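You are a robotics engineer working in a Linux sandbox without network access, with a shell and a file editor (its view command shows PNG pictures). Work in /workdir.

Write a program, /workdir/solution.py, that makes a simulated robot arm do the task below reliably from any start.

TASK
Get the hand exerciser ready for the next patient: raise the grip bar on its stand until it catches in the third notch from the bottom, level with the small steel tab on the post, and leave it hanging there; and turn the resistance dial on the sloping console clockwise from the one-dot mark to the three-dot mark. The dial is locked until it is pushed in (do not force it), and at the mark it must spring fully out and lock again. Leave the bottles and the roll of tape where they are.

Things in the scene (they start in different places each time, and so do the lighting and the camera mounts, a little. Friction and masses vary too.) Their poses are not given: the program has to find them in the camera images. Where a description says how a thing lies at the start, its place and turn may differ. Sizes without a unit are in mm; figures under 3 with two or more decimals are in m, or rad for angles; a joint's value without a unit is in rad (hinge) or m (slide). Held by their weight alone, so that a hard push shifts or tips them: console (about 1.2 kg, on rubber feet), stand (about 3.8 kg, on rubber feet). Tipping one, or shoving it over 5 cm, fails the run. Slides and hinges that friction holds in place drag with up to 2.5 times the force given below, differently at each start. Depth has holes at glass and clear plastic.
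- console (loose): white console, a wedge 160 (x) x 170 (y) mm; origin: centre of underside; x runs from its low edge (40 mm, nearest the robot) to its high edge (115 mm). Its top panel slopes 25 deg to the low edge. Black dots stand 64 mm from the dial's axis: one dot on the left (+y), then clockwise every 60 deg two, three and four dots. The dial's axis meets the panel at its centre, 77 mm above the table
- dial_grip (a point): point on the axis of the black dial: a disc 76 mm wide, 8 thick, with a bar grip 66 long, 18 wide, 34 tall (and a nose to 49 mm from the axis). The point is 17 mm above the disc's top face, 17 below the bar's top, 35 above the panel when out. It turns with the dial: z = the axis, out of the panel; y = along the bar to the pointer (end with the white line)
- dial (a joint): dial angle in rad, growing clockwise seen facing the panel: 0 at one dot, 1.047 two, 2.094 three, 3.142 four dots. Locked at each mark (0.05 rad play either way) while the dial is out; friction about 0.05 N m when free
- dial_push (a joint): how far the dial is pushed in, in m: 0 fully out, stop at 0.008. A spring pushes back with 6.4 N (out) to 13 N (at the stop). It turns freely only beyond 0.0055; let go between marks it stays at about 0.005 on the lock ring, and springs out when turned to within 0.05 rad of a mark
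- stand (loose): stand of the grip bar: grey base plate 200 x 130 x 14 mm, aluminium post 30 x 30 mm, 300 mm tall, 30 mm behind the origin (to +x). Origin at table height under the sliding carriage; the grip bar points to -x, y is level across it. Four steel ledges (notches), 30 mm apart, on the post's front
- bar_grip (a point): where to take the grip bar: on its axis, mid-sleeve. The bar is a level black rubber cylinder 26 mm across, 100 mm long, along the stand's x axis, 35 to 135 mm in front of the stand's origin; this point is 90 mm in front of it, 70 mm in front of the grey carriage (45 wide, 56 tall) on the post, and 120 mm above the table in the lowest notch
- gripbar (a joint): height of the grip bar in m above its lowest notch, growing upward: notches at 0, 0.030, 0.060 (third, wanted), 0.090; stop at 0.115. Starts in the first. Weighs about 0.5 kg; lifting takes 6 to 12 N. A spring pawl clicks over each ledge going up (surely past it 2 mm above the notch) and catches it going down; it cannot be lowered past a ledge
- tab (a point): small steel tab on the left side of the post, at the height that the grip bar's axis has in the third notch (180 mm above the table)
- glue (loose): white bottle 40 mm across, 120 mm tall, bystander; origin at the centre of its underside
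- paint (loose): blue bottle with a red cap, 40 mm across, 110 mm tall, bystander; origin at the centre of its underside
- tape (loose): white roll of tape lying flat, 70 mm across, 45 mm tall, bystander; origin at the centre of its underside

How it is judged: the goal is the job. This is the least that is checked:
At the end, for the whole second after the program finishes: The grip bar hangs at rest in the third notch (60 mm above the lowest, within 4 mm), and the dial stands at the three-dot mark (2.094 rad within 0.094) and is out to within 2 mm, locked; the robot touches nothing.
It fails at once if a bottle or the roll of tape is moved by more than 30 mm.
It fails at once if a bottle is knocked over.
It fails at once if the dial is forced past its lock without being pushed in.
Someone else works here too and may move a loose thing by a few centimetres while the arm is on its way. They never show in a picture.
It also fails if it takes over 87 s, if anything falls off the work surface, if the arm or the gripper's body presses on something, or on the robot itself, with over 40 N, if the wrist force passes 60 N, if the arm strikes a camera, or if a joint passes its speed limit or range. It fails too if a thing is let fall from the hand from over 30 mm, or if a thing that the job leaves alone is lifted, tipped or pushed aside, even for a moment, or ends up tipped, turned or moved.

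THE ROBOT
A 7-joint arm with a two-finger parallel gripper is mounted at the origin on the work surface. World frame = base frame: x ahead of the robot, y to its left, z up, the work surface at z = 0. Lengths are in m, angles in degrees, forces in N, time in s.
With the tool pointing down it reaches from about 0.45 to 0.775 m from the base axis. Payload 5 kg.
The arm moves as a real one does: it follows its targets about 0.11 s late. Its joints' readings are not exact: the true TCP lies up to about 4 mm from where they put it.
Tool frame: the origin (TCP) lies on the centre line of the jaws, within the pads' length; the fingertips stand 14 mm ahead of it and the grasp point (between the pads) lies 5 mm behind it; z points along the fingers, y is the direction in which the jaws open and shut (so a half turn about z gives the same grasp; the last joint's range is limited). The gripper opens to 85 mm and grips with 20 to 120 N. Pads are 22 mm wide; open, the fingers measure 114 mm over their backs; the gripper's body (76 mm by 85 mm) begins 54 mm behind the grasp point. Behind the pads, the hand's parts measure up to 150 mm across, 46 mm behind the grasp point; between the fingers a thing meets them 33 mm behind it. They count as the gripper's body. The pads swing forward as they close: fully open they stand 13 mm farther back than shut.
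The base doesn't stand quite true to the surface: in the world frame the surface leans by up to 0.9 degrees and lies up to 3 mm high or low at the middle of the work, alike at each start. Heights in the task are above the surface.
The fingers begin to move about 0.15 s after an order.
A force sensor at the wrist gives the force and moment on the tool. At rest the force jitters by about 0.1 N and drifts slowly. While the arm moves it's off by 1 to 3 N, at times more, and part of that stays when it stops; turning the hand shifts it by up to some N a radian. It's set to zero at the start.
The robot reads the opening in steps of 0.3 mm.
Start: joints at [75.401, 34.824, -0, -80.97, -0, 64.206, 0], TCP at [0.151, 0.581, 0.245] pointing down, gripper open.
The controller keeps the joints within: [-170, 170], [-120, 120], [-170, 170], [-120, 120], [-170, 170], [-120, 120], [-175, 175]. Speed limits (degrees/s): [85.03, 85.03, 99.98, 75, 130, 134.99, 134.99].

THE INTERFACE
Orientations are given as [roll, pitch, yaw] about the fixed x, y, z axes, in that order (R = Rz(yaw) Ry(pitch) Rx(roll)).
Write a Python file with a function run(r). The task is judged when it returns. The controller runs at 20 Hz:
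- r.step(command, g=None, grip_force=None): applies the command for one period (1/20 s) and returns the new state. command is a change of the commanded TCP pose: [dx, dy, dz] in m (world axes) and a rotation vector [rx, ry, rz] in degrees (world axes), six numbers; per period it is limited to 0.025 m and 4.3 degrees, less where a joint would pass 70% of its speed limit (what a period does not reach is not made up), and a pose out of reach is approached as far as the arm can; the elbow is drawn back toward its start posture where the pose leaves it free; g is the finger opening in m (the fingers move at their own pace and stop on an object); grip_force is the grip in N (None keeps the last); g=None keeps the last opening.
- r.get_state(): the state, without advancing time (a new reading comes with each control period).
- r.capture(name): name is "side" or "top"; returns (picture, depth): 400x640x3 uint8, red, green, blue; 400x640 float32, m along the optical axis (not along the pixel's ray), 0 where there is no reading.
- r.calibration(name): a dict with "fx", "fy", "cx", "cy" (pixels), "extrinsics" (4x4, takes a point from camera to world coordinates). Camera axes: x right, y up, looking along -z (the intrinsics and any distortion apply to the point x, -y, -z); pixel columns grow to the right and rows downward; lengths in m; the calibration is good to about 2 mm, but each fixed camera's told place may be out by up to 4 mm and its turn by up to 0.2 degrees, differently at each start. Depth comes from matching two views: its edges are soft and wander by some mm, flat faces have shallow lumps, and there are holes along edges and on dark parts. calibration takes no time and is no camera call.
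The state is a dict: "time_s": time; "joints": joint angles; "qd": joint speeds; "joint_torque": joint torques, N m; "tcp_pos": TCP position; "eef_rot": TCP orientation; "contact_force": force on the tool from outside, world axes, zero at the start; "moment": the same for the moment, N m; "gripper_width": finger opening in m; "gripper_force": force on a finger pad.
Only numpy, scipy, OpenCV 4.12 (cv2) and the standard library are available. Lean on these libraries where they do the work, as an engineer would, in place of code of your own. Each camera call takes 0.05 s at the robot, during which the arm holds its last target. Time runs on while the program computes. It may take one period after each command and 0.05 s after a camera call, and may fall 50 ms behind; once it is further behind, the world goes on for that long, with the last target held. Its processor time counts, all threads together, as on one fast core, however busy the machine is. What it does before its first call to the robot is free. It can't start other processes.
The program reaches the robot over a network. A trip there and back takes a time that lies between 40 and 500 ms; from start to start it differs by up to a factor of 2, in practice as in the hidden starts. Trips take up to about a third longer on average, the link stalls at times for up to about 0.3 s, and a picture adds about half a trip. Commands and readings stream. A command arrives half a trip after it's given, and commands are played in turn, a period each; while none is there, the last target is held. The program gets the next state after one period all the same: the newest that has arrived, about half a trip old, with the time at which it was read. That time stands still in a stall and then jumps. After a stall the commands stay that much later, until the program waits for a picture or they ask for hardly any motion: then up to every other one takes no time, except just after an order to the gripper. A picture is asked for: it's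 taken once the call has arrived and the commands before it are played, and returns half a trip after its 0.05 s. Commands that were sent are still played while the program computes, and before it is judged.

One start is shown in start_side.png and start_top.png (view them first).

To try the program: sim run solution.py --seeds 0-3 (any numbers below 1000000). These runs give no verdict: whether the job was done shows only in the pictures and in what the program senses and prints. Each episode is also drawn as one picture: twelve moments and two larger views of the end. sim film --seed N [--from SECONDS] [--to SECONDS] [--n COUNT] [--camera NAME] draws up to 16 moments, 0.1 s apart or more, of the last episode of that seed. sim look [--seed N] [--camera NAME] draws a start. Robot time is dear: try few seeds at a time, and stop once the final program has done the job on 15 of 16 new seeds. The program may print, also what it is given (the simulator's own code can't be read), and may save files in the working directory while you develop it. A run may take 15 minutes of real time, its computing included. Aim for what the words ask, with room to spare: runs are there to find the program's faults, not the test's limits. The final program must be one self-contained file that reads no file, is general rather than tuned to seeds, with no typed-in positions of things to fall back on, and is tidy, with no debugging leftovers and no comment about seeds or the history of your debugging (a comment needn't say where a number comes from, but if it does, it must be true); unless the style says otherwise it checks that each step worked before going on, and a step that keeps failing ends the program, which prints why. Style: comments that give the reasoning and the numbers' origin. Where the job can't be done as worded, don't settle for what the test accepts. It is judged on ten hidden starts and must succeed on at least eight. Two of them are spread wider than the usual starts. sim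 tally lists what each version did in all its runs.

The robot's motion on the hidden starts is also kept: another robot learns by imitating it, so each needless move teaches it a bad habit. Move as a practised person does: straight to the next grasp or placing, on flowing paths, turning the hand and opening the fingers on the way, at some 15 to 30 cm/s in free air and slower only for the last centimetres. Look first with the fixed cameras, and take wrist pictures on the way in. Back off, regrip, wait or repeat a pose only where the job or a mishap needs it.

View /workdir/start_side.png

View /workdir/start_top.png

```bash
cd /workdir; ls -la; sim --help; nproc; python3 -c "import matplotlib; print(matplotlib.__version__)"; python3 -V
```

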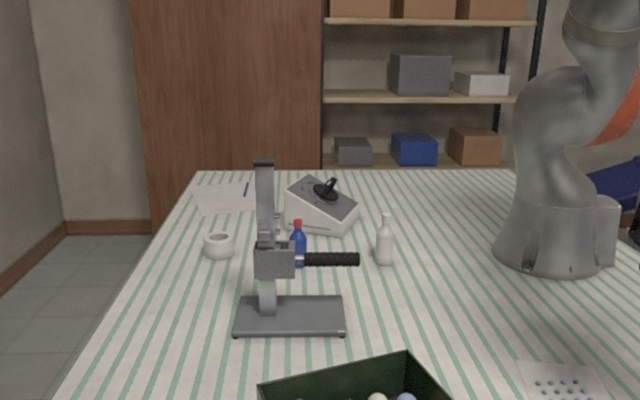

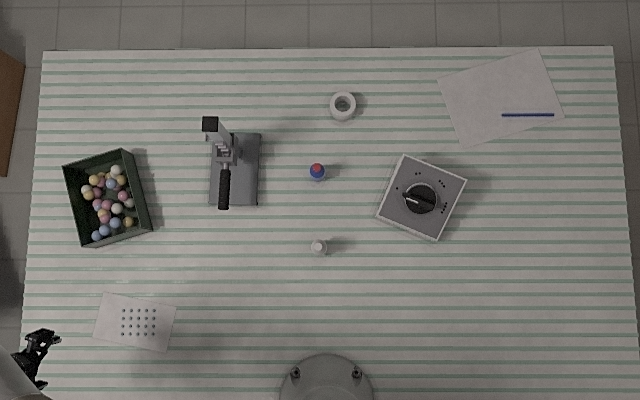

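```text
total 668
drwxr-xr-x  3 agent agent   4096 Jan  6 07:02 .
drwxr-xr-x 23 root  root    4096 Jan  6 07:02 ..
drwxr-xr-x  2 agent agent   4096 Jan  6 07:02 pics
-rw-r--r--  1 agent agent 330517 Jan  1  1970 start_side.png
-rw-r--r--  1 agent agent 337526 Jan  1  1970 start_top.png
usage: sim [-h] {run,look,film,tally} ...

positional arguments:
  {run,look,film,tally}

options:
  -h, --help            show this help message and exit
4
Python 3.13.15
Traceback (most recent call last):
  File "<string>", line 1, in <module>
    import matplotlib; print(matplotlib.__version__)
    ^^^^^^^^^^^^^^^^^
ModuleNotFoundError: No module named 'matplotlib'
```

```bash
cd /workdir; sim run --help; sim look --help; sim film --help; mkdir -p data; cat > grab.py <<'E'
import numpy as np, pickle, time, os
def run(r):
    s=r.get_state(); print(s)
    d={'s':s}
    for n in ('top','side'):
        d[n]=[r.capture(n) for _ in range(2)]; d[n+'_cal']=r.calibration(n); print(d[n+'_cal'], r.get_state()['time_s'])
    k=len(os.listdir('data'))
    pickle.dump(d,open('data/g_%d.pkl'%time.time_ns(),'wb'))
E
sim run grab.py --seeds 0-1; ls data pics
```

```text
usage: sim run [-h] [--seeds SEEDS] [--film] program

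positional arguments:
  program

options:
  -h, --help     show this help message and exit
  --seeds SEEDS
  --film
usage: sim look [-h] [--seed SEED] [--camera CAMERA]

options:
  -h, --help       show this help message and exit
  --seed SEED
  --camera CAMERA
usage: sim film [-h] [--seed SEED] [--from START] [--to STOP] [--n N]
                [--camera CAMERA]

options:
  -h, --help       show this help message and exit
  --seed SEED
  --from START
  --to STOP
  --n N
  --camera CAMERA
seed 0: ran (1.83 s)
  peaks (forces smoothed over 0.04 s; joint_speed as a share of its limit): {'wrist_N': 0.03, 'joint_speed': 0.0}
  printed:
    {'time_s': 0.0, 'joints': array([ 7.53995296e+01,  3.48234228e+01,  3.29824612e-03, -8.09697180e+01,
           -9.16063341e-06,  6.42011829e+01,  3.24444251e-03]), 'qd': array([-0.05041177, -0.02258806, -0.03341649,  0.00490989,  0.02820379,
            0.08972855,  0.01411891]), 'joint_torque': array([-4.26330040e-01, -5.82490626e+01, -6.06811903e-01,  2.39309177e+01,
           -6.57188510e-01, -1.62883772e-03,  2.88437296e-02]), 'tcp_pos': array([0.15121969, 0.58064908, 0.24533532]), 'eef_rot': array([-1.79998124e+02, -5.67625300e-03,  7.53989965e+01]), 'contact_force': array([0., 0., 0.]), 'moment': array([-0.00136607, -0.00088362, -0.00205479]), 'gripper_force': 0.0, 'gripper_width': 0.08552599999999999}
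    {'fx': 495.3911721901807, 'fy': 495.3911721901807, 'cx': 321.4875884309352, 'cy': 195.74490794424514, 'extrinsics': array([[-0.00587374,  0.98896085, -0.14806059,  0.35478792],
           [-0.99997665, -0.00529188,  0.0043235 , -0.00615139],
           [ 0.00349225,  0.14808253,  0.98896884,  1.30385724],
           [ 0.        ,  0.        ,  0.        ,  1.        ]])} 0.2417
    {'fx': 508.2291778725137, 'fy': 508.2291778725137, 'cx': 327.5277368926682, 'cy': 201.4112766054266, 'extrinsics': array([[-0.99871575,  0.00891334,  0.04987387,  0.59169734],
           [ 0.04408508, -0.33222243,  0.94217024,  1.0716352 ],
           [ 0.02496711,  0.94315895,  0.33140283,  0.50749417],
           [ 0.        ,  0.        ,  0.        ,  1.        ]])} 0.5083
seed 1: ran (1.93 s)
  peaks (forces smoothed over 0.04 s; joint_speed as a share of its limit): {'wrist_N': 0.03, 'joint_speed': 0.0}
  printed:
    {'time_s': 0.0, 'joints': array([ 7.54016151e+01,  3.48253341e+01,  3.89829818e-04, -8.09717938e+01,
            5.79967740e-04,  6.42066992e+01, -8.77702318e-04]), 'qd': array([-0.04351183, -0.0050647 ,  0.05660657,  0.04572957,  0.03412674,
            0.0539125 ,  0.02763714]), 'joint_torque': array([-4.22129810e-01, -5.82178089e+01, -5.91787109e-01,  2.39681218e+01,
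           -6.29348109e-01,  1.03747735e-02,  2.83543807e-02]), 'tcp_pos': array([0.15121133, 0.58060171, 0.24530226]), 'eef_rot': array([-1.79999255e+02,  3.82709077e-03,  7.54025604e+01]), 'contact_force': array([0., 0., 0.]), 'moment': array([ 0.00202768, -0.00463924,  0.00137257]), 'gripper_force': 0.0, 'gripper_width': 0.08552599999999999}
    {'fx': 495.3911721901807, 'fy': 495.3911721901807, 'cx': 321.4875884309352, 'cy': 195.74490794424514, 'extrinsics': array([[-2.03431546e-02,  9.87679941e-01, -1.55159565e-01,
             3.39041222e-01],
           [-9.99793056e-01, -2.00928899e-02,  3.18124397e-03,
             3.38550803e-03],
           [ 2.44468015e-05,  1.55192172e-01,  9.87884299e-01,
             1.32725991e+00],
           [ 0.00000000e+00,  0.00000000e+00,  0.00000000e+00,
             1.00000000e+00]])} 0.2667
    {'fx': 508.2291778725137, 'fy': 508.2291778725137, 'cx': 327.5277368926682, 'cy': 201.4112766054266, 'extrinsics': array([[-0.99798873, -0.03491263,  0.05291132,  0.5909639 ],
           [ 0.06163154, -0.33905545,  0.93874541,  1.0865357 ],
           [-0.0148342 ,  0.94011835,  0.34052524,  0.52272935],
           [ 0.        ,  0.        ,  0.        ,  1.        ]])} 0.5917
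2 run
data:
g_1799218955336395243.pkl
g_1799218955828589302.pkl

pics:
```

```bash
cd /workdir; sed -i 's/; print(s)//; s/; print(d\[n.*$//' grab.py; sim run grab.py --seeds 2-11 | grep -c ran; i=0; for f in $(ls data/g_*); do mv $f data/s$i.pkl; i=$((i+1)); done
cat > view.py <<'E'
import pickle,cv2,numpy as np
ims=[];
for i in range(12):
    d=pickle.load(open(f'data/s{i}.pkl','rb'))
    ims.append(d['top'][0][0][...,::-1])
cv2.imwrite('pics/tops.png',np.vstack([np.hstack(ims[i:i+3]) for i in range(0,12,3)]))
ims=[pickle.load(open(f'data/s{i}.pkl','rb'))['side'][0][0][...,::-1] for i in range(12)]
cv2.imwrite('pics/sides.png',np.vstack([np.hstack(ims[i:i+3]) for i in range(0,12,3)]))
E
python3 view.py
```

View /workdir/pics/tops.png

View /workdir/pics/sides.png

```text
10
```

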